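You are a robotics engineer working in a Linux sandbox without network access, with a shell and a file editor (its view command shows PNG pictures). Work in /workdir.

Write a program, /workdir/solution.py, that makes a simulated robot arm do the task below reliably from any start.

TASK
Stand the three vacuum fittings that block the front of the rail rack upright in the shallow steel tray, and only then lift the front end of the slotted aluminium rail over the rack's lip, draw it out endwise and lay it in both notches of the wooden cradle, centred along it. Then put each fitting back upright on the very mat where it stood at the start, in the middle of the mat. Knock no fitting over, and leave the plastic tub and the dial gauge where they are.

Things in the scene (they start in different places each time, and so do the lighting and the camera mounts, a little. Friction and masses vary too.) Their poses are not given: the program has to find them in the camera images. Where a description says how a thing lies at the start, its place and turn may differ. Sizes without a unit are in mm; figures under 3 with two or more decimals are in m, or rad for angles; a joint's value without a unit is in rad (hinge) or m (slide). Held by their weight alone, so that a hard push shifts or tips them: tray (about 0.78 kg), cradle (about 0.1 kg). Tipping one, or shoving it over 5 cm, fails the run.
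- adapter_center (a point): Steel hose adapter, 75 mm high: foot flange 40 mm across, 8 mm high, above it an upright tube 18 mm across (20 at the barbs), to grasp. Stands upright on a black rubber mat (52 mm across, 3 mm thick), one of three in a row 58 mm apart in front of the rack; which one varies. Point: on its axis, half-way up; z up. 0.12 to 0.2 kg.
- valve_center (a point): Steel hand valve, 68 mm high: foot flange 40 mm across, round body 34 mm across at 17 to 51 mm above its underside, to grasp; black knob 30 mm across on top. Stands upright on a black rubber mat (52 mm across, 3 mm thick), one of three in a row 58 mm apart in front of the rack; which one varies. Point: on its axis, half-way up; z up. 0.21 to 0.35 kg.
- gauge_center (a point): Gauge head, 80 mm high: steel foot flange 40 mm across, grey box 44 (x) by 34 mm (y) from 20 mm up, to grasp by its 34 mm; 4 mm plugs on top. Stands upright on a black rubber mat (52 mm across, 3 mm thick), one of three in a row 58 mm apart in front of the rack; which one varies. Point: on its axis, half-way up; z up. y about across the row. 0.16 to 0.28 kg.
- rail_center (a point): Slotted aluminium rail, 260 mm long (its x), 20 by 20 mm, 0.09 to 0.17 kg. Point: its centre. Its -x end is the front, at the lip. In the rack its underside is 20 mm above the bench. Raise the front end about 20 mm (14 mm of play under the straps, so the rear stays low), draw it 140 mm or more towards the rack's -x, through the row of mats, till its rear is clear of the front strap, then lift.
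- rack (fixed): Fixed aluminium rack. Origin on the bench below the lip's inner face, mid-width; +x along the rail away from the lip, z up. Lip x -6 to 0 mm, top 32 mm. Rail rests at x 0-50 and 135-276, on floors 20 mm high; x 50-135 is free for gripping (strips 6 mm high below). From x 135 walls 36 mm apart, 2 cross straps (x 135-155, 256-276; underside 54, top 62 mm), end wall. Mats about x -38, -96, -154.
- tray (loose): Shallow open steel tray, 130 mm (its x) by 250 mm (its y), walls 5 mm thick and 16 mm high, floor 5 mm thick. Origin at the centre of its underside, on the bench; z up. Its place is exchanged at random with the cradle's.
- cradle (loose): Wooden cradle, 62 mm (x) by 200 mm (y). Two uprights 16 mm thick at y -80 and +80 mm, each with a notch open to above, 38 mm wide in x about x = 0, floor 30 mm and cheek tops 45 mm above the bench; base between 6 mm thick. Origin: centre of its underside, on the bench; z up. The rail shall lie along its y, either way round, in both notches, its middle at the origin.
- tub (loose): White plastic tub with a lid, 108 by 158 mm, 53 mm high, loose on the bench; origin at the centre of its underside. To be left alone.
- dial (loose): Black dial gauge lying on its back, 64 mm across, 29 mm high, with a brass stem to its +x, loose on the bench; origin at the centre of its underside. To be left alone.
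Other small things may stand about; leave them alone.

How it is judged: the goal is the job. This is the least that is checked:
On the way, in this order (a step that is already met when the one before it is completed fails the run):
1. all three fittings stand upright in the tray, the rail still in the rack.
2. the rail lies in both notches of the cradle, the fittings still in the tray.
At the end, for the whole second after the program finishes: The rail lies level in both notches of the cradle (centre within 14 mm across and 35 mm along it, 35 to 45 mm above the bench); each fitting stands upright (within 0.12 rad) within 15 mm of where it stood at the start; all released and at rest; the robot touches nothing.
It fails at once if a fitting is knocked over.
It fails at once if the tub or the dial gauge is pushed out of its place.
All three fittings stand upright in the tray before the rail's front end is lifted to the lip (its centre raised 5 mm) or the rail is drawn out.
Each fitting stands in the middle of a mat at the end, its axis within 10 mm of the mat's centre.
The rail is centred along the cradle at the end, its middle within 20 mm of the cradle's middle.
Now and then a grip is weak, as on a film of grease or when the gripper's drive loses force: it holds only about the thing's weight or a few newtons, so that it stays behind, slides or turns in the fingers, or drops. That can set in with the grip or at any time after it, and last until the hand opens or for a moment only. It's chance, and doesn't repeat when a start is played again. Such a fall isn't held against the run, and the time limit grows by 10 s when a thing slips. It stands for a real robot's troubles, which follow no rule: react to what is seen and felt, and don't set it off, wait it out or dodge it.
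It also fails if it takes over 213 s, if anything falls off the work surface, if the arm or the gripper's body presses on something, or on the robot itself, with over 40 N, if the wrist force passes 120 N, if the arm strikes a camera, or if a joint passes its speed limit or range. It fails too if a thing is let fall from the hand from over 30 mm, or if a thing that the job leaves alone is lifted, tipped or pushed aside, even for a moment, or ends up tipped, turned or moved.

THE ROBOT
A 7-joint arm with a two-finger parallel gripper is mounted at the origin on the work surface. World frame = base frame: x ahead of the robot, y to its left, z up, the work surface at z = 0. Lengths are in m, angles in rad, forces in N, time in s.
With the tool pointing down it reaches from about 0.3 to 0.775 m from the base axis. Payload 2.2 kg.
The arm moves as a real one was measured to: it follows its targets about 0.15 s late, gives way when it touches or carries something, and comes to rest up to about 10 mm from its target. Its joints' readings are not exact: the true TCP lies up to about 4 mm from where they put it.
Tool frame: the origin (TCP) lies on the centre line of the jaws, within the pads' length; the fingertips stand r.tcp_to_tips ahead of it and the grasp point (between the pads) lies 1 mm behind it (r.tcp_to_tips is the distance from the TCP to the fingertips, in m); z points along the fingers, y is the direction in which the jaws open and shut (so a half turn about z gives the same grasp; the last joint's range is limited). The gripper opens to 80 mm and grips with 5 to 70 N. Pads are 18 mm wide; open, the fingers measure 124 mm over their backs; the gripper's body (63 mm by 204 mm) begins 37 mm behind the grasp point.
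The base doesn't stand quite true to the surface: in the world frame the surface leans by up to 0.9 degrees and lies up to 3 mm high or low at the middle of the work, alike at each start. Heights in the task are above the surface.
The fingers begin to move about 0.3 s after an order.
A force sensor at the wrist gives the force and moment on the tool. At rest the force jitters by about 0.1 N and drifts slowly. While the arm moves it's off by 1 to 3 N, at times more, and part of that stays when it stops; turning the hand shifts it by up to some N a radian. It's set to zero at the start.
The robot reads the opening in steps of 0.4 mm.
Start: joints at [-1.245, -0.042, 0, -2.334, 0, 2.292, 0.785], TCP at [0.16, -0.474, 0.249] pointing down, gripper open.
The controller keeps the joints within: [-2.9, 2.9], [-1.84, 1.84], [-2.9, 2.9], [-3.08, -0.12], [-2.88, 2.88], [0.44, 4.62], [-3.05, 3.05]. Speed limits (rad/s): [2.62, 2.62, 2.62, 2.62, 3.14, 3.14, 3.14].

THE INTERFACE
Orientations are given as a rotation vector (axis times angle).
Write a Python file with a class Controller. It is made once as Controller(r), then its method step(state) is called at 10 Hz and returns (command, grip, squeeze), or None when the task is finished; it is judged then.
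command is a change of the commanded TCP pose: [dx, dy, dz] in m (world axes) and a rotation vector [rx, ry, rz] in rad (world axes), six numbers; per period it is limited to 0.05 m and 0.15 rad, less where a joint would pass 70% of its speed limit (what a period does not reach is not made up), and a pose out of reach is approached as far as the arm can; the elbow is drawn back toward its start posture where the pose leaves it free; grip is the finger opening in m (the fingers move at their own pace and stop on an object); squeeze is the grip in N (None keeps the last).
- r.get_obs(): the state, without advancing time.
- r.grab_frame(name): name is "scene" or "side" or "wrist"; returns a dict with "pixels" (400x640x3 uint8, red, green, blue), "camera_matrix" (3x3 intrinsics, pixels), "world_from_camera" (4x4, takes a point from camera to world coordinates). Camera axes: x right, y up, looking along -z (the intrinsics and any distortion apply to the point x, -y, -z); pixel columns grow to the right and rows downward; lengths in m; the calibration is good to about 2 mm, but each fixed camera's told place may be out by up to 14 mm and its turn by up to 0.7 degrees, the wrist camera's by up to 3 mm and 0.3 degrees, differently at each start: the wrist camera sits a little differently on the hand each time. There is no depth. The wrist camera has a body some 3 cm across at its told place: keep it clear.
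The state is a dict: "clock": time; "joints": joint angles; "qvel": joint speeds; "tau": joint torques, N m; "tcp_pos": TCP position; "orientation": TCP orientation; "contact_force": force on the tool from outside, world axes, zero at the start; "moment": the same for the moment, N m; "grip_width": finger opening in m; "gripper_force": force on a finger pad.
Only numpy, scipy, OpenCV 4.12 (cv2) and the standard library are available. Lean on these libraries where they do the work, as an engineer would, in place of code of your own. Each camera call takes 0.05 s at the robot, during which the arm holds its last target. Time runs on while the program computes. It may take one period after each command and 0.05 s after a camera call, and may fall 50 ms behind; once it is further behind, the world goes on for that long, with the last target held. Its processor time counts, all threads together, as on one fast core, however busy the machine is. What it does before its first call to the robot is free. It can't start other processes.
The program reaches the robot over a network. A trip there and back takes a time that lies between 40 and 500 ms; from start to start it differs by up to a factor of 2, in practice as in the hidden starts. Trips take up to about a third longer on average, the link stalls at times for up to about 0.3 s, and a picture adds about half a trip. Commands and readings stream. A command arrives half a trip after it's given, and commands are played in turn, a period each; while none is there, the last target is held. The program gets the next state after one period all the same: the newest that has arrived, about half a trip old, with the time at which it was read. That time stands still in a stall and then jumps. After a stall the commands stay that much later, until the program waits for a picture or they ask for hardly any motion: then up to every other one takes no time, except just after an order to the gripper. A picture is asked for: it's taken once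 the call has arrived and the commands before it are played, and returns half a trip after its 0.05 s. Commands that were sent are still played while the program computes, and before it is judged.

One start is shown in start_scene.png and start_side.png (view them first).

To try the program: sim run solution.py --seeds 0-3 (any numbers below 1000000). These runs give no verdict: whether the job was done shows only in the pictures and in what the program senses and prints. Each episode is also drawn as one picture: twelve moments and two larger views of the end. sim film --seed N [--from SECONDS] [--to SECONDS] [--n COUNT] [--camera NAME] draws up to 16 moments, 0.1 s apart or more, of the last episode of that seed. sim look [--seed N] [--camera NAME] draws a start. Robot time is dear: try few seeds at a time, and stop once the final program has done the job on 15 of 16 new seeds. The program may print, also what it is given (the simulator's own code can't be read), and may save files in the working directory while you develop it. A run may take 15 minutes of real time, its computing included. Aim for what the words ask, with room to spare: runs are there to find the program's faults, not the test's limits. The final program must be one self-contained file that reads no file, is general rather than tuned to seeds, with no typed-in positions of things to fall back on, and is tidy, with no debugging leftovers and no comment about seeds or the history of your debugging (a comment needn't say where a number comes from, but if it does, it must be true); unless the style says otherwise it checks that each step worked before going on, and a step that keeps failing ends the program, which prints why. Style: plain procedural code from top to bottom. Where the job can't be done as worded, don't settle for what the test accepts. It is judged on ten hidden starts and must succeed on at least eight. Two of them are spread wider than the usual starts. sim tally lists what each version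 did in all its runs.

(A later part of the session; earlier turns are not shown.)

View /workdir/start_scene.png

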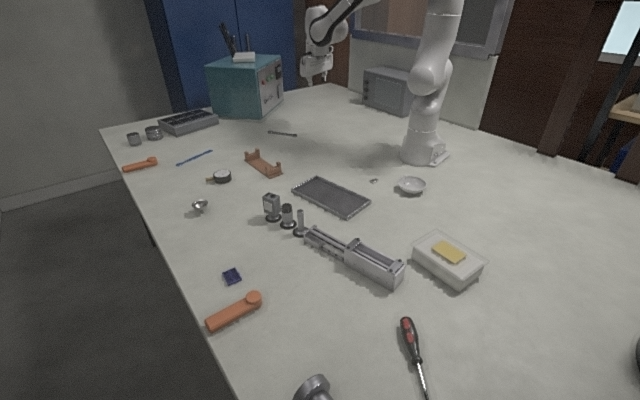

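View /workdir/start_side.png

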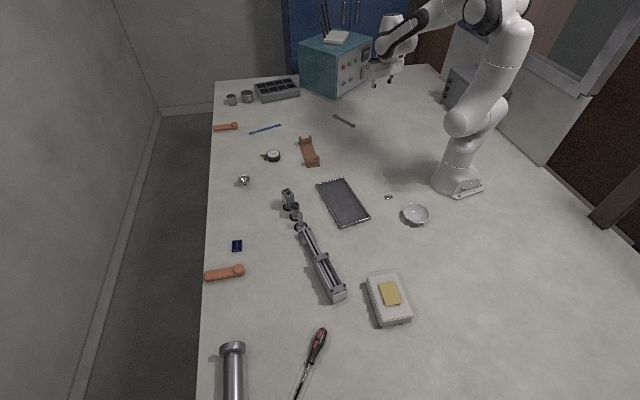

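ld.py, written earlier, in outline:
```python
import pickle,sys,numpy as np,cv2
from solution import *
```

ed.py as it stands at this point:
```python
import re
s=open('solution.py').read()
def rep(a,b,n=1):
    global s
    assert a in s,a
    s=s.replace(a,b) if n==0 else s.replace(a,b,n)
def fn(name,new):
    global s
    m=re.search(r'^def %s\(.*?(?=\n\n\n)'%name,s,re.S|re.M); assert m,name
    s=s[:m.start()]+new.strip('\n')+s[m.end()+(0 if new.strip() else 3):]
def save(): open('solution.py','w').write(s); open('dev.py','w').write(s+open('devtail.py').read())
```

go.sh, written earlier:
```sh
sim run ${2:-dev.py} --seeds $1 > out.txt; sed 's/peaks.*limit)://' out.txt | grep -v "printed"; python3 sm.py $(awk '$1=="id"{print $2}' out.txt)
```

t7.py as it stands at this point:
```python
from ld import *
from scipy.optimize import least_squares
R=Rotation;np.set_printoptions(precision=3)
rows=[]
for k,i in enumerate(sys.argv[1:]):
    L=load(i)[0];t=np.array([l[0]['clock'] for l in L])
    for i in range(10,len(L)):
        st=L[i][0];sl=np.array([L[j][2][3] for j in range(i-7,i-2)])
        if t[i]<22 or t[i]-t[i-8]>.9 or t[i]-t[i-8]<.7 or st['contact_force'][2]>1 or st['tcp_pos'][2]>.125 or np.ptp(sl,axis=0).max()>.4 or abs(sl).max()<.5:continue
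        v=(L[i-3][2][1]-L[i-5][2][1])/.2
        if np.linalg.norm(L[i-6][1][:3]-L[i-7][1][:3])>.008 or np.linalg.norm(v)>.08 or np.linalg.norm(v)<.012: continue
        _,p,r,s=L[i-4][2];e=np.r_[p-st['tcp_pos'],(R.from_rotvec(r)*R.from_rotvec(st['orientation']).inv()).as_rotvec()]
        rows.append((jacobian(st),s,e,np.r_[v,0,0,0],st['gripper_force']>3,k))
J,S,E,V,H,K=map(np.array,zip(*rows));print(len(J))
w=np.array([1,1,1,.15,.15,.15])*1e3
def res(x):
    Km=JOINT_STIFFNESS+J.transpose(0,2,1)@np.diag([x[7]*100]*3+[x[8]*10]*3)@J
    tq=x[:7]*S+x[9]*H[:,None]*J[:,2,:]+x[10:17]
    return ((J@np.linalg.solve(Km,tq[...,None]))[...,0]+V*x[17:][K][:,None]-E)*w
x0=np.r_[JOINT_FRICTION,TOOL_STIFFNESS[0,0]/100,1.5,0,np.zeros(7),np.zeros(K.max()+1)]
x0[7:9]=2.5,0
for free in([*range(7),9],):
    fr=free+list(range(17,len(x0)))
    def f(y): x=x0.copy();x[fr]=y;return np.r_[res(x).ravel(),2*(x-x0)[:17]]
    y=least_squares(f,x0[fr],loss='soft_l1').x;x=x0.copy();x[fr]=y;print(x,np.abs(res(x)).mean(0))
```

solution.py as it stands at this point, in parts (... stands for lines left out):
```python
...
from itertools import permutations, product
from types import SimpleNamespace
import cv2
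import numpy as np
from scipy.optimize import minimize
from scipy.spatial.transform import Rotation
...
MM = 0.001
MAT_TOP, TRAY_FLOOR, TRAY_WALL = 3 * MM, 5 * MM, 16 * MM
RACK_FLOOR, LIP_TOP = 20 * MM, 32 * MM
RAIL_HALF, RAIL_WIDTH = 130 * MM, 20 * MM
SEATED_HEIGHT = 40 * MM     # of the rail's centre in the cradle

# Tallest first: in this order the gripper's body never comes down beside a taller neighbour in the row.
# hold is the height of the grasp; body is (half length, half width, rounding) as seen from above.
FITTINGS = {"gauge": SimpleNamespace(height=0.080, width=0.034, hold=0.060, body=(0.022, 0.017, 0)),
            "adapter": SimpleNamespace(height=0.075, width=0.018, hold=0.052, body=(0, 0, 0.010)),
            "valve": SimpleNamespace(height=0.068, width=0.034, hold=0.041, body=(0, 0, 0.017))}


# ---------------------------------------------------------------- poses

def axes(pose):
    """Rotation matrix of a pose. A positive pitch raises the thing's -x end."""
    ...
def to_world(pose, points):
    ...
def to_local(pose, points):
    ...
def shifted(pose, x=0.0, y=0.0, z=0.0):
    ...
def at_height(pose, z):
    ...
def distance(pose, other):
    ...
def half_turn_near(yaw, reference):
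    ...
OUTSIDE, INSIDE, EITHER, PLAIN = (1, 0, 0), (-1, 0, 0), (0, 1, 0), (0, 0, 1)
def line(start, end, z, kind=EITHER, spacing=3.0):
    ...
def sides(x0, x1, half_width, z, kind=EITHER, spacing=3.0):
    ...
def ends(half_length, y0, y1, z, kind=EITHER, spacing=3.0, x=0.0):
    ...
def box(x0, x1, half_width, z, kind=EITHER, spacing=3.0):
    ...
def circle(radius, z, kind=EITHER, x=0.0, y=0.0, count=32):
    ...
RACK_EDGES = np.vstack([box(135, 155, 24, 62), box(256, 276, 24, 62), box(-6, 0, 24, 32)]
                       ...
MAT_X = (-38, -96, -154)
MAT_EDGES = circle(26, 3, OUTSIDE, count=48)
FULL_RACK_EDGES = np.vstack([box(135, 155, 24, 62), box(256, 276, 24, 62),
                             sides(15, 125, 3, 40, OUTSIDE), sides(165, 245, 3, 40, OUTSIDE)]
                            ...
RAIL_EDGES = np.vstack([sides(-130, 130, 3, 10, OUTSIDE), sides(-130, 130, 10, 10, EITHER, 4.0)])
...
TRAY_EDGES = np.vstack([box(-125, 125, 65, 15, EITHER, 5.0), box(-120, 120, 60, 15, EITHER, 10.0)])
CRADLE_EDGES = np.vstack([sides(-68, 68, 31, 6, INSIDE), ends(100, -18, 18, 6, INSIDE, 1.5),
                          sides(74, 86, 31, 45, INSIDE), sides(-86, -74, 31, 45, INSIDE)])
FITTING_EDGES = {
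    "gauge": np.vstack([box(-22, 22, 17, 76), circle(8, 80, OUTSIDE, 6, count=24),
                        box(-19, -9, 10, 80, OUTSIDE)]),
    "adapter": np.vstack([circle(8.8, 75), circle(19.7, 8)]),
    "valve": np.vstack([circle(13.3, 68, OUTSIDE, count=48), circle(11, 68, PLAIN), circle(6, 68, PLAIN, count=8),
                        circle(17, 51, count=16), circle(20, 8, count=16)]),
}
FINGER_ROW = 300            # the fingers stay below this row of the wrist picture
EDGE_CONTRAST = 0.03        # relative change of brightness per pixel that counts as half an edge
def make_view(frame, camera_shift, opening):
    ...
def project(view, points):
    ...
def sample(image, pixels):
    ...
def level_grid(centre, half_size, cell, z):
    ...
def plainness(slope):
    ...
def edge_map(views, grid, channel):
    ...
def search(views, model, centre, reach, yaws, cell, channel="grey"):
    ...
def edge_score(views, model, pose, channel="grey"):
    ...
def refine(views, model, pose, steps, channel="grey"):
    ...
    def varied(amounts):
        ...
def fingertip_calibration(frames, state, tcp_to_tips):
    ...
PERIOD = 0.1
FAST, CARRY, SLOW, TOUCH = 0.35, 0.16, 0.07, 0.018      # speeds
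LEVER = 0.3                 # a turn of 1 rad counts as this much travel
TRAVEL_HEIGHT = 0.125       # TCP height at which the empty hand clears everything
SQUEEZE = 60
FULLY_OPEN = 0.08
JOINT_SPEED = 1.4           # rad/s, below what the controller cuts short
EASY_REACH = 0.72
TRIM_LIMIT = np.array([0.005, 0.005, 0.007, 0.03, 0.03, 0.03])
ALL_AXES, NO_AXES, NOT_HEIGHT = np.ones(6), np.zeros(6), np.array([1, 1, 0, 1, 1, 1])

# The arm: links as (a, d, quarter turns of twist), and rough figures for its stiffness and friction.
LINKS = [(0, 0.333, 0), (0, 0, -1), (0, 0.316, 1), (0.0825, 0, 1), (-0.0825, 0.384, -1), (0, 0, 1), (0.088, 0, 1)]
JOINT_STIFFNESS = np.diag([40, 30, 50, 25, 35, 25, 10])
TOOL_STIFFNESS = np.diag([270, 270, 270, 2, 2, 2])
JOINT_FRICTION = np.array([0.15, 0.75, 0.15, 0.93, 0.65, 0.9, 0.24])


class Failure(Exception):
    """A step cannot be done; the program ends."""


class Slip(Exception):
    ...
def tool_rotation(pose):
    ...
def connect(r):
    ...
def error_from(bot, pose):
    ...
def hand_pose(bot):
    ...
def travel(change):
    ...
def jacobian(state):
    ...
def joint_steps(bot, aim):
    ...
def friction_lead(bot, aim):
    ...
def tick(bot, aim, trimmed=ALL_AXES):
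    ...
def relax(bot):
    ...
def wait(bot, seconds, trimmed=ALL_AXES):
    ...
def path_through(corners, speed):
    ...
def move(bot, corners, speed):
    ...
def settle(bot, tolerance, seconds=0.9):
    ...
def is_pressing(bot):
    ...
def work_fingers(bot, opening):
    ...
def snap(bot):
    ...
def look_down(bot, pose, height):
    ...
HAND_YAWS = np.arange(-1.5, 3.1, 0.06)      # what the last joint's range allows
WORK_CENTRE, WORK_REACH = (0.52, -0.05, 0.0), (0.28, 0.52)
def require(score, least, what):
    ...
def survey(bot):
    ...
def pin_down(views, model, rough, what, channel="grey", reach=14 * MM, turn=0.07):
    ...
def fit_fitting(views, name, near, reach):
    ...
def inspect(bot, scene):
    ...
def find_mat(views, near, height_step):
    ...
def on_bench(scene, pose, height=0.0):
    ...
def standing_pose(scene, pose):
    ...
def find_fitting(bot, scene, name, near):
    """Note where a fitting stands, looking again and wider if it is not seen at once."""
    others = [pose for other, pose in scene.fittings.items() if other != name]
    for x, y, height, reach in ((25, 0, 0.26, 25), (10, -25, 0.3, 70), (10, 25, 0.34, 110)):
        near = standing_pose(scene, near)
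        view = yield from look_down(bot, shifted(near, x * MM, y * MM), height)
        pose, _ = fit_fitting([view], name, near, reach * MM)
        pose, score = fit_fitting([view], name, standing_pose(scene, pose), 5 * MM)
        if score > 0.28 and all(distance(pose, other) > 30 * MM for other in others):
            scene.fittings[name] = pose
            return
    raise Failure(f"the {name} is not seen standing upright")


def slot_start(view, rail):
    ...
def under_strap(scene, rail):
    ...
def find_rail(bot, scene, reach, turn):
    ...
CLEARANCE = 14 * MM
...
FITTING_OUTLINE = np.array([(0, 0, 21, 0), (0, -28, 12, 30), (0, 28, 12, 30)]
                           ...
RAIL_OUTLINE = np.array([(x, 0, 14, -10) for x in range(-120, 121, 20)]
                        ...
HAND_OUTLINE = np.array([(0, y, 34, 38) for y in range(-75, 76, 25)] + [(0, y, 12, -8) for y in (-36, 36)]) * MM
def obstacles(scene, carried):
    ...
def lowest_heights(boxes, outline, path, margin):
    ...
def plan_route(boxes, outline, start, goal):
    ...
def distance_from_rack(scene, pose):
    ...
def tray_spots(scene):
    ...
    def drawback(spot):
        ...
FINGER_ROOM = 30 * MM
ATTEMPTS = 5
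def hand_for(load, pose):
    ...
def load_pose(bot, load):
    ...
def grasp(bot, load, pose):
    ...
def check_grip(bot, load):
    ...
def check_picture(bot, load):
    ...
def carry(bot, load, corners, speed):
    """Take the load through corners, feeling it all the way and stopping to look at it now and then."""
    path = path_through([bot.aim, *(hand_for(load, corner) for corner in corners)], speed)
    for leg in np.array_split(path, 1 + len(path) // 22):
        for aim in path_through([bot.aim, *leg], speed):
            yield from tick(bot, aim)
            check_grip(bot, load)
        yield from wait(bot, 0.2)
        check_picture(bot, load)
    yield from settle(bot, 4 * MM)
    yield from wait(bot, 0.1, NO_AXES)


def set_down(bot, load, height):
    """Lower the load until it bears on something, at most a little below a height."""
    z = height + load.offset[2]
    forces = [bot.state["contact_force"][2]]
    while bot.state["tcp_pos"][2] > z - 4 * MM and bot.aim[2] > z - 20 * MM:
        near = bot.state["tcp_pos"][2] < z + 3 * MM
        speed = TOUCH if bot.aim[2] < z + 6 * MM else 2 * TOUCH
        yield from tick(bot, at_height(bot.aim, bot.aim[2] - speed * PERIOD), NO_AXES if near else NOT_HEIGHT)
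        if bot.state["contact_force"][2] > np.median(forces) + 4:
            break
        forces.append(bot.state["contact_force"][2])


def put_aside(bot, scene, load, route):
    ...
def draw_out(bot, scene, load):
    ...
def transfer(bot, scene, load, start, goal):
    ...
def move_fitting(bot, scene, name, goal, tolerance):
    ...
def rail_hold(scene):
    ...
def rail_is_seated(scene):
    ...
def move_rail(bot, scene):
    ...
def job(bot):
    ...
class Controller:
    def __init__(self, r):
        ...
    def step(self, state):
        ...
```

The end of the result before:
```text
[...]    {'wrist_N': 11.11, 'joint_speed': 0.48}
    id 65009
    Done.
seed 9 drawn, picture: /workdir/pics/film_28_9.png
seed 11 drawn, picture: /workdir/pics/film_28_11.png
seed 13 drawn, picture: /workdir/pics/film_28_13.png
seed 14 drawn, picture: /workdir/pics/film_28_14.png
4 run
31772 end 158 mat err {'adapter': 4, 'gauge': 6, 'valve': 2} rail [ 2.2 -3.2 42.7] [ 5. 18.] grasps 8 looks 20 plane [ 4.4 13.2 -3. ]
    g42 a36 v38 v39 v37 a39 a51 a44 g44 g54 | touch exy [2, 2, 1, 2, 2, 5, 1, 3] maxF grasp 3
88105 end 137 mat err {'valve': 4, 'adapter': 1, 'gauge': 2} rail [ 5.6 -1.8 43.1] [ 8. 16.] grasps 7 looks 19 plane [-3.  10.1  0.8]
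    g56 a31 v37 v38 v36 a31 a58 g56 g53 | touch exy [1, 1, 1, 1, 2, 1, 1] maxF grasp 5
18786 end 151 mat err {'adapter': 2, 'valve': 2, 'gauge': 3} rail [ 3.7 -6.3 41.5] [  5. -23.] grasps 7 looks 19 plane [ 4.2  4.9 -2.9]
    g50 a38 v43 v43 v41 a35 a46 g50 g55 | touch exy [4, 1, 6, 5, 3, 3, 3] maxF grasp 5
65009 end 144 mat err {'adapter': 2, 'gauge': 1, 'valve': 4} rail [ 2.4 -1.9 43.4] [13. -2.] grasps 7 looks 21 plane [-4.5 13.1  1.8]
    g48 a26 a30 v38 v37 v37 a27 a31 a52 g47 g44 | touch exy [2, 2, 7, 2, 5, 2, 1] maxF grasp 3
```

```bash
cd /workdir; cat > t4.py <<'E'
from ld import *
for i,ks in((18786,(3,)),(65009,(2,))):
    L=load(i)[0];ends=[k for k in range(len(L)-1) if 'set_down' in L[k][3] and 'set_down' not in L[k+1][3]]
    for k in ks:
        q0=L[ends[k]][0]['joints']
        for st,aim,tr,n in L[ends[k]-27:ends[k]+8]: print(f"{st['clock']:.1f}",n[-8:],'e',error_from(SimpleNamespace(state=st),aim)*1e3,'trim',tr[0]*1e3,'s',tr[3],'q',((st['joints']-q0)*1e3).round(),st['contact_force'])
        print(st['tcp_pos']*1e3)
E
python3 t4.py
```

```text
88.6 er/carry e [-43.  -14.3   6.4  10.8  -1.3  -8. ] trim [-0.3  5.   4.9 19.  -5.9 -0.7] s [-0.7 -1.  -0.2 -1.   0.1  1.  -0.8] q [  53.   90.  -11.  249.  -23. -149.   54.] [ 3.2 -0.6 -2.3]
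88.7 er/carry e [-42.8 -13.8   4.7   9.2  -1.1  -7.6] trim [-0.5  5.   5.9 20.8 -6.2 -1.6] s [-0.8 -1.  -0.2 -1.   0.1  1.  -0.8] q [  47.   64.  -11.  207.  -21. -132.   46.] [ 2.4 -0.1 -2.1]
88.8 er/carry e [-41.6 -13.6   2.9   6.8  -1.   -7.3] trim [-0.7  5.   6.5 22.2 -6.3 -2.3] s [-0.8 -1.  -0.2 -1.   0.1  1.  -0.8] q [  40.   37.  -11.  162.  -17. -115.   38.] [ 1.4 -0.3 -0.5]
88.9 er/carry e [-39.7 -13.3   1.4   4.4  -0.9  -6.8] trim [-0.9  5.   6.7 23.1 -6.5 -3. ] s [-0.8 -1.  -0.2 -1.   0.2  1.  -0.9] q [  35.   14.  -10.  125.  -14. -100.   31.] [ 1.4 -0.7 -1.6]
89.0 er/carry e [-32.3 -11.1   0.    1.6  -0.8  -5.9] trim [-1.   5.   6.7 23.4 -6.7 -3.7] s [-0.8 -1.  -0.2 -1.   0.2  1.  -0.9] q [ 28. -10.  -8.  85. -10. -85.  24.] [ 2.   0.1 -1.9]
89.1 rry/wait e [-22.6  -8.1  -1.   -1.1  -0.8  -4.8] trim [-1.   5.   6.5 23.2 -6.8 -4.3] s [-0.8 -1.  -0.2 -1.   0.2  1.  -0.9] q [ 21. -33.  -7.  46.  -7. -69.  16.] [ 2.4  0.  -1.3]
89.2 rry/wait e [-13.   -5.1  -1.7  -3.4  -0.6  -3.7] trim [-1.   5.   6.2 22.5 -7.  -4.8] s [-0.8 -1.  -0.2 -1.   0.2  1.  -0.9] q [ 14. -55.  -5.   9.  -3. -53.   8.] [ 1.8 -0.6 -1.4]
89.3 y/settle e [-4.2 -2.6 -2.6 -5.2  0.6 -2.7] trim [-0.9  4.8  5.7 21.5 -6.8 -5.3] s [-0.8 -1.  -0.2 -1.   0.2  1.  -0.9] q [  8. -75.  -4. -25.  -1. -38.   2.] [ 1.1 -0.6 -1.7]
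89.7 y/settle e [ 1.8 -3.1 -4.5 -7.   7.5 -3.9] trim [-0.6  4.2  4.8 20.1 -5.4 -6.1] s [-0.8 -1.  -0.2 -1.   0.2  1.  -0.9] q [  4. -94.   0. -54.  -0. -21.  -0.] [ 1.3 -0.8 -1.6]
89.8 y/settle e [ 1.8 -3.1 -4.5 -7.   7.7 -4. ] trim [-0.2  3.6  3.9 18.7 -3.8 -6.9] s [-0.8 -1.  -0.2 -1.   0.2  1.  -0.9] q [  4. -94.   0. -54.  -0. -21.  -0.] [ 1.9 -0.5 -2. ]
89.9 y/settle e [ 1.8 -3.1 -4.5 -7.   7.8 -3.9] trim [ 0.1  3.   3.  17.3 -2.3 -7.6] s [-0.8 -1.  -0.2 -1.   0.2  1.  -0.9] q [  4. -94.   0. -54.  -0. -21.  -0.] [ 1.7 -0.5 -1.6]
90.0 y/settle e [ 1.9 -3.1 -4.4 -7.   7.6 -3.9] trim [ 0.5  2.4  2.1 15.9 -0.7 -8.4] s [-0.8 -1.  -0.2 -1.   0.2  1.  -0.9] q [  4. -94.   0. -55.  -0. -21.  -0.] [ 1.5 -0.3 -1.7]
90.1 y/settle e [ 2.  -3.  -4.3 -7.   7.3 -3.8] trim [ 0.9  1.8  1.2 14.5  0.7 -9.2] s [-0.8 -1.  -0.2 -1.   0.2  1.  -0.9] q [  4. -94.   0. -55.  -0. -21.  -0.] [ 1.9 -0.5 -1.6]
90.2 y/settle e [ 2.1 -2.7 -4.2 -7.   7.1 -3.3] trim [ 1.3  1.2  0.4 13.1  2.1 -9.9] s [-0.8 -1.  -0.2 -1.   0.2  1.  -0.9] q [  3. -94.   0. -55.  -0. -21.  -0.] [ 1.5 -0.4 -1.7]
90.3 y/settle e [ 2.2 -2.3 -4.2 -7.   7.1 -2.5] trim [  1.8   0.8  -0.5  11.7   3.6 -10.4] s [-0.8 -1.  -0.2 -1.   0.2  1.  -0.9] q [  3. -94.   0. -55.  -0. -21.  -0.] [ 1.5 -0.7 -1.6]
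90.4 y/settle e [ 2.2 -1.8 -4.2 -7.   7.  -1.7] trim [  2.2   0.4  -1.3  10.3   5.  -10.7] s [-0.8 -1.  -0.2 -1.   0.2  1.  -0.9] q [  2. -94.   0. -55.  -0. -21.  -0.] [ 1.9 -0.8 -1.4]
90.5 rry/wait e [ 2.2 -1.5 -4.2 -7.   7.  -1.1] trim [  2.6   0.1  -2.1   8.9   6.4 -10.9] s [-0.8 -1.  -0.2 -1.   0.2  1.  -0.9] q [  1. -94.   0. -55.  -0. -21.  -0.] [ 1.7 -0.4 -1.8]
90.6 set_down e [ 2.2 -1.2 -7.8 -7.   7.  -0.5] trim [  2.6   0.1  -2.1   8.9   6.4 -10.9] s [-0.1  1.   0.1  0.9  0.2  1.  -0.2] q [  1. -94.   0. -55.  -0. -21.   0.] [ 1.5 -0.4 -1.8]
90.7 set_down e [  2.3  -1.  -11.3  -7.    6.9  -0.2] trim [  3.1  -0.1  -2.1   7.5   7.7 -10.9] s [-0.1  1.   0.1  0.9  0.2  1.  -0.2] q [  0. -94.   0. -55.  -0. -21.  -0.] [ 1.8 -0.3 -1.4]
90.8 set_down e [  2.5  -0.8 -14.5  -7.    6.1   0. ] trim [  3.6  -0.2  -2.1   6.1   9.  -10.9] s [-0.1  1.   0.1  0.9  0.2  1.  -0.2] q [  0. -93.   0. -55.  -0. -21.  -0.] [ 1.7 -0.8 -1.7]
90.9 set_down e [  2.7  -0.8 -16.7  -7.    4.1   0.1] trim [  4.1  -0.4  -2.1   4.7   9.8 -10.9] s [-0.1  1.   0.1  0.9  0.2  1.  -0.2] q [  0. -90.   0. -54.  -0. -21.  -0.] [ 1.3 -0.6 -0.8]
91.0 set_down e [  0.4  -0.8 -16.4  -7.1   1.8   0.1] trim [  4.2  -0.6  -2.1   3.3  10.1 -10.9] s [-0.1  1.   0.1  0.9  0.2  1.  -0.2] q [  0. -76.   0. -42.  -0. -21.   0.] [ 1.3  0.5 -1.4]
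91.1 set_down e [ -2.4  -0.7 -12.7  -7.2  -4.    0.1] trim [  3.7  -0.7  -2.1   1.8   9.4 -10.9] s [-0.1  1.   0.1  0.9  0.2  1.  -0.2] q [  0. -52.   0. -24.  -0. -21.  -0.] [ 0.9  0.3 -1.8]
91.2 set_down e [ -3.6  -0.7 -10.7  -7.3  -9.1   0.2] trim [  3.   -0.9  -2.1   0.4   7.5 -10.8] s [-0.1  1.   0.1  0.9  0.1  1.  -0.2] q [ -0. -35.   0. -13.  -0. -20.  -0.] [ 1.6 -0.6 -2.1]
91.3 set_down e [ -4.6  -0.7  -8.3  -7.2 -11.5   0.2] trim [  2.1  -1.   -2.1  -1.1   5.2 -10.8] s [-0.1  1.   0.1  1.   0.1  1.  -0.2] q [  0. -23.   0.  -5.  -0. -18.  -0.] [ 2.2 -0.5 -2.3]
91.4 set_down e [ -5.1  -0.6  -7.   -7.1 -12.3   0.3] trim [  1.1  -1.1  -2.1  -2.5   2.8 -10.7] s [-0.1  1.   0.1  1.   0.1  1.  -0.2] q [  0. -14.   0.  -1.  -0. -15.   0.] [ 2.3 -0.6 -1.5]
91.5 set_down e [ -4.9  -0.5  -5.7  -6.9 -12.1   0.5] trim [  0.1  -1.2  -2.1  -3.9   0.4 -10.6] s [-0.1  1.   0.1  1.   0.1  1.  -0.2] q [ 0. -8.  0.  0. -0. -9. -0.] [ 2.  -0.  -1.2]
91.6 set_down e [ -4.5  -0.3  -3.9  -6.6 -11.2   0.8] trim [ -0.8  -1.3  -2.1  -5.2  -1.9 -10.5] s [-0.1  1.   0.1  1.   0.1  1.  -0.2] q [0. 0. 0. 0. 0. 0. 0.] [ 2.4 -0.3 -1.2]
91.7 _fingers e [ 0.   0.   0.  -0.6 -8.  -0.1] trim [-0.  -0.  -0.   0.6  8.   0.1] s [0. 0. 0. 0. 0. 0. 0.] q [-0.  4. -0.  0. -0.  8.  0.] [ 0.1 -0.3  3.5]
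91.8 _fingers e [-0.6  0.2 -0.2 -0.3 -5.   0.3] trim [-0.   0.  -0.   0.6  8.   0.1] s [0. 0. 0. 0. 0. 0. 0.] q [ 0.  4. -0.  0. -0. 11.  1.] [ 1.2 -0.2  2.6]
91.9 _fingers e [-0.7  0.2  0.1 -0.2 -3.4  0.8] trim [-0.   0.   0.   0.6  8.   0.1] s [0. 0. 0. 0. 0. 0. 0.] q [ 0.  4. -0. -1. -0. 14.  1.] [0.6 0.7 4.2]
92.0 _fingers e [-0.8  0.2  0.2 -0.1 -1.1  1.1] trim [-0.   0.   0.   0.6  8.   0.1] s [0. 0. 0. 0. 0. 0. 0.] q [ 0.  4. -0. -2. -0. 17.  1.] [ 0.1 -0.   5.3]
92.1 _fingers e [-1.4  0.2 -0.2 -0.1  0.1  1. ] trim [-0.   0.   0.   0.6  8.   0.1] s [0. 0. 0. 0. 0. 0. 0.] q [ 0.  4. -0. -1. -0. 17.  1.] [ 1.1 -1.   1.3]
92.2 _fingers e [-1.4  0.2 -0.2 -0.1  0.1  1.1] trim [-0.   0.   0.   0.6  8.   0.1] s [0. 0. 0. 0. 0. 0. 0.] q [ 0.  4. -0. -1. -0. 17.  1.] [ 1.7 -0.4 -0.2]
92.3 _fingers e [-1.4  0.2 -0.3 -0.1  0.2  1. ] trim [-0.   0.   0.   0.6  8.   0.1] s [0. 0. 0. 0. 0. 0. 0.] q [ 0.  4. -0. -1. -0. 17.  1.] [ 1.4 -0.7 -0.3]
[573.6  -8.6  42. ]
60.1 er/carry e [-46.4  42.1  -1.8   3.4   0.2  11.5] trim [ -1.   -1.    5.2  -8.3 -11.5   9.6] s [ 1.  -1.   0.7 -1.  -0.4  1.   1. ] q [-117.   17.  -24.  162.   10. -124. -135.] [-0.1  0.1 -3.8]
60.2 er/carry e [-47.2  42.7  -1.6   3.1   0.7  11.1] trim [ -0.7  -0.6   4.9  -7.7 -11.4   9. ] s [ 1.  -1.   0.8 -1.  -0.5  1.   1. ] q [-102.   -3.  -19.  124.    8. -106. -118.] [ 0.5  0.5 -2.1]
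60.3 er/carry e [-43.2  39.1  -1.3   2.8   1.2   9.4] trim [ -0.4  -0.1   4.6  -7.1 -11.1   8.2] s [ 1.  -1.   0.8 -1.  -0.5  1.   1. ] q [-84. -25. -14.  83.   6. -86. -97.] [ 0.3  1.6 -2.4]
60.4 er/carry e [-34.2  31.3  -1.    2.6   1.5   6.5] trim [ -0.1   0.3   4.4  -6.6 -10.8   7.5] s [ 1.  -1.   0.9 -1.  -0.5  1.   1. ] q [-66. -45.  -9.  46.   5. -68. -76.] [-0.3  0.4 -3.8]
60.5 rry/wait e [-23.3  21.8  -0.8   2.5   1.7   3.2] trim [  0.2   0.5   4.2  -6.1 -10.5   6.7] s [ 1.  -1.   0.9 -1.  -0.5  1.   1. ] q [-48. -62.  -4.  13.   3. -53. -55.] [-0.4  1.4 -1.9]
60.6 rry/wait e [-11.6  11.6  -0.6   2.5   1.9  -0.2] trim [  0.4   0.8   4.1  -5.6 -10.1   5.9] s [ 1.  -1.   0.9 -1.  -0.5  1.   1. ] q [-29. -80.   2. -20.   1. -38. -31.] [-0.5  1.1 -2.5]
60.7 y/settle e [-3.9  5.1 -0.7  2.4  2.6 -2.2] trim [ 0.6  1.   4.  -5.1 -9.6  5.1] s [ 1.  -1.   0.9 -1.  -0.5  1.   1. ] q [-15. -93.   5. -42.   0. -28. -16.] [-1.   1.4 -3.4]
61.1 y/settle e [ 3.9 -0.6 -3.5  1.8 10.3 -2.9] trim [ 1.4  0.8  3.3 -4.7 -7.6  4.5] s [ 1.  -1.   0.9 -1.  -0.5  1.   1. ] q [   0. -115.    6.  -69.    0.  -14.    0.] [ 0.1 -0.1 -2.5]
61.2 y/settle e [ 3.8 -0.6 -3.5  1.8 10.3 -2.9] trim [ 2.2  0.7  2.6 -4.4 -5.5  4. ] s [ 1.  -1.   0.9 -1.  -0.5  1.   1. ] q [   0. -115.    6.  -69.    0.  -14.   -0.] [ 0.1  0.4 -2.6]
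61.3 y/settle e [ 3.9 -0.6 -3.5  1.8 10.3 -2.9] trim [ 3.   0.6  1.9 -4.  -3.4  3.4] s [ 1.  -1.   0.9 -1.  -0.5  1.   1. ] q [   0. -115.    6.  -69.    0.  -14.    0.] [ 0.4 -0.1 -2.6]
61.3 y/settle e [ 3.9 -0.6 -3.5  1.8 10.3 -2.9] trim [ 3.7  0.5  1.2 -3.7 -1.4  2.8] s [ 1.  -1.   0.9 -1.  -0.5  1.   1. ] q [   0. -115.    6.  -69.    0.  -14.   -0.] [ 0.2  0.2 -2.7]
61.5 y/settle e [ 3.9 -0.6 -3.5  1.8 10.3 -2.9] trim [ 4.5  0.4  0.5 -3.3  0.7  2.2] s [ 1.  -1.   0.9 -1.  -0.5  1.   1. ] q [   0. -115.    6.  -69.    0.  -14.   -0.] [ 0.4  0.5 -2.7]
61.6 y/settle e [ 3.8 -0.5 -3.5  1.8 10.3 -2.6] trim [ 5.   0.3 -0.2 -2.9  2.7  1.7] s [ 1.  -1.   0.9 -1.  -0.5  1.   1. ] q [  -0. -115.    6.  -69.    0.  -14.   -0.] [ 0.5  0.3 -2.3]
61.7 y/settle e [ 3.8 -0.3 -3.5  1.9 10.3 -2.2] trim [ 5.   0.2 -0.9 -2.6  4.8  1.2] s [ 1.  -1.   0.9 -1.  -0.5  1.   1. ] q [  -0. -115.    6.  -69.    0.  -14.   -0.] [ 0.1  0.4 -2.5]
61.8 y/settle e [ 3.7  0.1 -3.5  2.1 10.3 -1.5] trim [ 5.   0.2 -1.6 -2.1  6.9  0.9] s [ 1.  -1.   0.9 -1.  -0.5  1.   1. ] q [   0. -115.    5.  -69.    0.  -14.   -0.] [ 0.1 -0.  -2.5]
61.9 rry/wait e [ 3.7  0.4 -3.5  2.3 10.4 -0.8] trim [ 5.   0.3 -2.3 -1.7  8.9  0.8] s [ 1.  -1.   0.9 -1.  -0.5  1.   1. ] q [   0. -115.    4.  -69.    0.  -14.    0.] [ 0.1  0.1 -2.3]
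62.0 set_down e [ 3.4  0.7 -7.2  2.3 10.7 -0.1] trim [ 5.   0.3 -2.3 -1.7  8.9  0.8] s [ 0.4  1.  -0.5  0.8 -0.7  1.   0.5] q [   0. -115.    3.  -69.    0.  -14.    0.] [ 0.2  0.1 -1.8]
62.1 set_down e [  2.8   0.9 -11.1   2.3  11.7   0.5] trim [ 5.   0.5 -2.3 -1.2 11.3  0.9] s [ 0.4  1.  -0.5  0.8 -0.7  1.   0.5] q [  -0. -115.    3.  -68.    0.  -14.   -0.] [-0.1  0.1 -2.3]
62.2 set_down e [  2.1   1.1 -15.    2.2  12.9   1. ] trim [ 5.   0.7 -2.3 -0.8 13.9  1.1] s [ 0.4  1.  -0.5  0.8 -0.7  1.   0.5] q [  -0. -115.    2.  -67.    0.  -14.   -0.] [-0.1  0.3 -2.2]
62.3 set_down e [  1.6   1.1 -18.7   2.1  13.5   1.3] trim [ 5.   0.9 -2.3 -0.4 16.6  1.4] s [ 0.4  1.  -0.5  0.8 -0.7  1.   0.5] q [   0. -114.    2.  -66.    0.  -14.   -0.] [-0.4  0.2 -1.8]
62.4 set_down e [ -1.    0.7 -20.4   1.9  12.6   1.8] trim [ 4.8  1.1 -2.3  0.  19.1  1.7] s [ 0.4  1.  -0.5  0.8 -0.7  1.   0.5] q [   0. -103.    2.  -56.    0.  -14.   -0.] [-0.3 -0.1 -0.5]
62.5 set_down e [ -5.2   0.1 -17.    2.2   4.5   2.9] trim [ 3.8  1.1 -2.3  0.4 20.   2.3] s [ 0.4  1.  -0.5  0.9 -0.7  1.   0.5] q [  0. -73.   1. -33.   0. -14.   0.] [ 1.  -0.1 -2.9]
62.6 set_down e [ -6.6  -0.1 -11.8   3.1  -5.9   3.6] trim [ 2.4  1.1 -2.3  1.1 18.8  3. ] s [ 0.4  1.  -0.5  0.9 -0.6  1.   0.4] q [  0. -48.   0. -19.   0. -14.   0.] [-0.  -0.2 -3.2]
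62.7 set_down e [ -7.1  -0.3  -8.3   3.8 -14.    3.8] trim [ 1.   1.  -2.3  1.8 16.   3.8] s [ 0.4  1.  -0.5  0.9 -0.6  1.   0.4] q [  0. -30.   0.  -9.   0. -14.  -0.] [-0.2  0.4 -2.8]
62.8 set_down e [ -7.3  -0.5  -6.5   4.2 -19.5   3.9] trim [-0.5  0.9 -2.3  2.6 12.1  4.5] s [ 0.4  1.  -0.5  0.9 -0.6  1.   0.4] q [  0. -18.   0.  -3.   0. -14.  -0.] [ 0.4  0.3 -1.8]
62.9 set_down e [ -6.7  -0.5  -5.4   4.6 -23.5   3.9] trim [-1.8  0.8 -2.3  3.6  7.4  5.3] s [ 0.4  1.  -0.5  0.9 -0.6  1.   0.4] q [ -0. -10.   0.  -0.   0. -12.  -0.] [ 0.8  0.9 -2.5]
63.0 set_down e [ -6.   -0.4  -4.7   4.5 -24.7   4. ] trim [-1.8  0.8 -2.3  3.6  7.4  5.3] s [ 0.4  1.  -0.5  0.9 -0.6  1.   0.4] q [ 0. -3.  0.  0.  0. -6. -0.] [-0.4 -0.1 -2.3]
63.1 set_down e [ -6.5  -0.5  -5.7   3.8 -21.4   4.2] trim [-1.8  0.8 -2.3  3.6  7.4  5.3] s [ 0.4  1.  -0.5  0.9 -0.6  1.   0.4] q [0. 0. 0. 0. 0. 0. 0.] [ 0.3  0.1 -1.5]
63.2 _fingers e [  0.    0.    0.    3.1 -17.9  -0.2] trim [-0.  -0.  -0.  -3.1 17.9  0.2] s [0. 0. 0. 0. 0. 0. 0.] q [ 0.  1.  0. -1.  0.  5.  0.] [-1.1  0.4  3.4]
63.3 _fingers e [  0.1   0.    0.2   2.2 -13.   -0.5] trim [ 0.   0.   0.  -3.1 17.9  0.2] s [0. 0. 0. 0. 0. 0. 0.] q [ 0.  1. -0. -5.  0. 14. -0.] [-2.2  0.6  7.9]
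63.4 _fingers e [ 0.1 -0.   0.3  1.3 -8.3 -0.8] trim [ 0.   0.   0.  -3.1 17.9  0.2] s [0. 0. 0. 0. 0. 0. 0.] q [ 0.  1.  0. -8.  0. 21. -1.] [-2.3  0.3  9.8]
63.5 _fingers e [ 0.1  0.   0.4  0.8 -5.4 -0.9] trim [ 0.   0.   0.  -3.1 17.9  0.2] s [0. 0. 0. 0. 0. 0. 0.] q [ 0.  1. -0. -9.  0. 26. -1.] [-2.6  0.4 10.1]
63.6 _fingers e [-1.   0.3 -0.1  0.8 -3.9  0. ] trim [ 0.   0.   0.  -3.1 17.9  0.2] s [0. 0. 0. 0. 0. 0. 0.] q [-0.  1. -1. -7. -0. 26. -1.] [ 0.2  0.2 -2.3]
63.7 _fingers e [-1.8  1.3 -0.5  1.5 -4.   1.9] trim [ 0.   0.   0.  -3.1 17.9  0.2] s [0. 0. 0. 0. 0. 0. 0.] q [ 0.  1. -3. -5.  0. 23. -1.] [ 0.3 -0.1 -1.7]
63.8 _fingers e [-2.5  1.5 -0.8  1.5 -3.1  2.5] trim [ 0.   0.   0.  -3.1 17.9  0.2] s [0. 0. 0. 0. 0. 0. 0.] q [-0.  1. -4. -4.  0. 23. -1.] [ 1.1 -0.4 -0.3]
[443.8  80.9  46.7]
```

```bash
cd /workdir; sed -e "s/^x0\[7:9\].*//" -e "s/if t\[i\]<22 or/if not L[i][3].endswith(('set_down','grasp')) or t[i]<22 or/" -e "s/^for free in.*/for free in([],[*range(7)],[*range(7),9],[*range(10)]):/" t7.py > t7b.py; python3 t7b.py 2132 49090 93807 88105 31772 18786 65009;  sed -i "s/('set_down','grasp')/('set_down')/;s/range(i-7,i-2)/range(i-9,i-2)/" t7b.py; python3 t7b.py 2132 49090 93807 88105 31772 18786 65009
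python3 - <<'E'
from ld import *
for i in(2132,49090,93807,88105,31772,18786,65009):
    L=load(i)[0];o=[]
    for k in range(1,len(L)-1):
        if 'set_down' in L[k][3]:
            u=L[k][1][:2]/np.hypot(*L[k][1][:2])
            if 'set_down' not in L[k-1][3]: t0=L[k][2][0][:2]@u
            if 'set_down' not in L[k+1][3]: o.append((round(t0*1e3),round(L[k-3][2][0][:2]@u*1e3),round((L[k][0]['tcp_pos']-L[k][1][:3])[:2]@u*1e3)))
    print(o)
E
```

```text
494
[ 0.15   0.75   0.15   0.93   0.65   0.9    0.24   2.7    1.5    0.     0.     0.     0.     0.     0.     0.     0.    -0.095 -0.048 -0.034 -0.047 -0.005 -0.009  0.003] [2.187 1.595 2.25  1.389 1.095 1.214]
[-0.523  0.038 -0.87   1.352  1.219  1.26   0.327  2.7    1.5    0.     0.     0.     0.     0.     0.     0.     0.    -0.049 -0.001  0.002 -0.001  0.04   0.033  0.057] [2.234 1.411 1.759 1.318 0.555 1.215]
[-0.583  1.173 -0.897  0.636  1.373  1.239  0.364  2.7    1.5    1.677  0.     0.     0.     0.     0.     0.     0.    -0.116 -0.055 -0.057 -0.068 -0.008 -0.011  0.001] [1.966 1.299 1.673 1.303 0.579 1.214]
[ 0.108  0.123  0.018  0.301  0.439  0.602  0.13   0.38  -0.386 -0.217  0.     0.     0.     0.     0.     0.     0.     0.013  0.071  0.051  0.059  0.093  0.095  0.117] [1.39  1.155 1.889 1.382 0.586 1.219]
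222
[ 0.15   0.75   0.15   0.93   0.65   0.9    0.24   2.7    1.5    0.     0.     0.     0.     0.     0.     0.     0.    -0.173 -0.15  -0.136 -0.102 -0.051 -0.047 -0.015] [1.822 1.491 1.225 1.218 1.066 1.41 ]
[ 0.075 -0.257 -0.454  1.47   0.556  1.236  0.099  2.7    1.5    0.     0.     0.     0.     0.     0.     0.     0.    -0.021  0.004  0.021  0.042  0.108  0.059  0.127] [1.27  1.196 1.057 1.123 0.494 1.389]
[-0.01  -0.005 -0.507  1.241  0.575  1.175  0.1    2.7    1.5    0.758  0.     0.     0.     0.     0.     0.     0.     0.005  0.039  0.061  0.069  0.152  0.091  0.158] [1.178 1.171 1.085 1.121 0.49  1.388]
[ 0.046  0.148 -0.159  0.55   0.311  0.68   0.069  0.903  0.125  0.148  0.     0.     0.     0.     0.     0.     0.     0.032  0.062  0.082  0.09   0.177  0.104  0.178] [1.058 1.117 1.152 1.095 0.481 1.381]
[(2, 0, 2), (3, 3, 1), (1, 2, 2), (1, 1, 1), (2, -1, -2), (0, -1, 0), (2, -2, 1)]
[(2, 0, 2), (3, 3, 1), (3, 3, 2), (3, 1, 4), (-2, 0, -3), (-2, 0, -2), (-1, -2, -4)]
[(4, 1, 1), (2, -2, 1), (7, 1, 5), (2, 2, 1), (3, 3, 2), (1, 2, 2), (3, -1, 2), (-2, -5, -4), (2, 0, 3)]
[(1, 0, 0), (-4, 1, -1), (3, 3, 1), (0, 0, 0), (-2, -1, -2), (-1, -1, -1), (-2, 1, -1)]
[(-1, -2, -1), (-2, -3, -2), (1, 1, 1), (-1, 0, 2), (2, -1, 1), (-4, -3, -5), (2, 0, 1), (1, -2, -3)]
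[(4, 3, 4), (4, -6, 0), (5, 3, 6), (3, 2, 5), (-2, 0, 0), (-4, 3, 3), (1, 1, 0)]
[(3, 3, 2), (3, 2, 2), (5, 0, 6), (-3, -4, 2), (-5, -2, -5), (-1, -2, -2), (-2, 3, 1)]
```

```bash
cd /workdir; cat > e6.py <<'E'
from ed import *
rep("0.93, 0.65, 0.9, 0.24]","0.93, 0.65, 0.97, 0.22]")
rep("    yield from settle(bot, 4 * MM)\n    yield from wait(bot, 0.1, NO_AXES)\n","    yield from settle(bot, 8 * MM)\n")
rep('''    z = height + load.offset[2]
''','''    z = height + load.offset[2]
    bot.trim = np.zeros(6)      # what was learnt moving sideways would only push it off the spot
''')
rep("else 2 * TOUCH","else 1.5 * TOUCH")
rep("body=(0.022, 0.017, 0))","body=(0.022, 0.017, 0), match=0.3)");rep("body=(0, 0, 0.010))","body=(0, 0, 0.010), match=0.21)");rep("body=(0, 0, 0.017))","body=(0, 0, 0.017), match=0.27)")
rep("as seen from above.","as seen from above;\n# match is the least edge score at which it counts as seen.")
rep("score > 0.28 and","score > FITTINGS[name].match and")
save()
E
python3 e6.py
cat > inj.py <<'E'
import sys
open('devi.py','w').write(open('dev.py').read()+'''
FAULTS=%s
_C2=Controller
class Controller(_C2):
    on=None
    def step(s,st):
        o=super().step(st)
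        if o is None: return o
        g=s.commands;fr={}
        while g is not None and g.gi_frame: fr[g.gi_code.co_name]=g.gi_frame.f_locals; g=g.gi_yieldfrom
        if FAULTS and not s.on and 'carry' in fr:
            name,phase,frac,kind=FAULTS[0];c=fr['carry'];ph='draw' if 'draw_out' in fr and c['speed']==SLOW else 'carry' if len(c['corners'])>1 else 'lift'
            if c['load'].name==name and ph==phase and travel(c['path']-s.bot.aim).argmin()>=frac*len(c['path']):
                s.on=(kind,c['load'].width);print('   inject',round(st['clock'],1),FAULTS.pop(0))
        if o[1]>0: s.on=None
        if s.on: return (o[0],0.0,5) if s.on[0]=='weak' else (o[0],s.on[1]+.003,5)
        return o
'''%sys.argv[1])
E
python3 inj.py "[('gauge','carry',.3,'weak'),('rail','draw',.8,'weak'),('rail','carry',.35,'weak'),('valve','carry',.3,'drop')]"; bash go.sh 3 devi.py
python3 inj.py "[('adapter','carry',.25,'drop'),('rail','draw',.35,'weak'),('rail','carry',.55,'weak'),('gauge','carry',.55,'drop')]"; bash go.sh 0 devi.py
```

```text
seed 3: ran (149.45 s, 6.88 s of it while the program computed)
   {'wrist_N': 8.41, 'joint_speed': 0.47}
    id 22133
       inject 27.4 ('gauge', 'carry', 0.3, 'weak')
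    27.6 s, gauge: the grip is weak
       inject 80.9 ('rail', 'draw', 0.8, 'weak')
    81.1 s, rail: the grip is weak
       inject 100.8 ('rail', 'carry', 0.35, 'weak')
    101.0 s, rail: the grip is weak
       inject 139.3 ('valve', 'carry', 0.3, 'drop')
    139.5 s, valve: the grip is weak
    Giving up: the valve is not seen standing upright
seed 3 drawn, picture: /workdir/pics/film_29_3.png
1 run
22133 end 148 mat err {'adapter': 173, 'gauge': 168, 'valve': 157} rail [ 2.  -1.1 40.3] [ 1. 17.] grasps 8 looks 24 plane [ 1.5  8.7 -1.3]
    g41 g38 a36 v38 v36 v19 v24 v25 | touch exy [2, 1, 2, 3, 1, 1, 1, 2] maxF grasp 4
seed 0: ran (134.51 s, 6.54 s of it while the program computed)
   {'wrist_N': 10.5, 'joint_speed': 0.44}
    id 44008
       inject 41.7 ('adapter', 'carry', 0.25, 'drop')
    41.9 s, adapter: the grip is weak
       inject 82.2 ('rail', 'draw', 0.35, 'weak')
    82.4 s, rail: the grip is weak
    93.3 s, rail: the grip is weak
    104.1 s, rail: the grip is weak
    115.0 s, rail: it moved in the fingers
    127.0 s, rail: it moved in the fingers
    Giving up: the rail is still not in the cradle after 5 tries
seed 0 drawn, picture: /workdir/pics/film_30_0.png
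1 run
44008 end 133 mat err {'adapter': 303, 'gauge': 314, 'valve': 156} rail [-145.  -121.4   38.2] [-381.   62.] grasps 8 looks 22 plane [-0.6 10.2 -0.4]
    g44 a34 a42 v43 | touch exy [2, 1, 0, 2, 3, 1, 1, 1] maxF grasp 2
```

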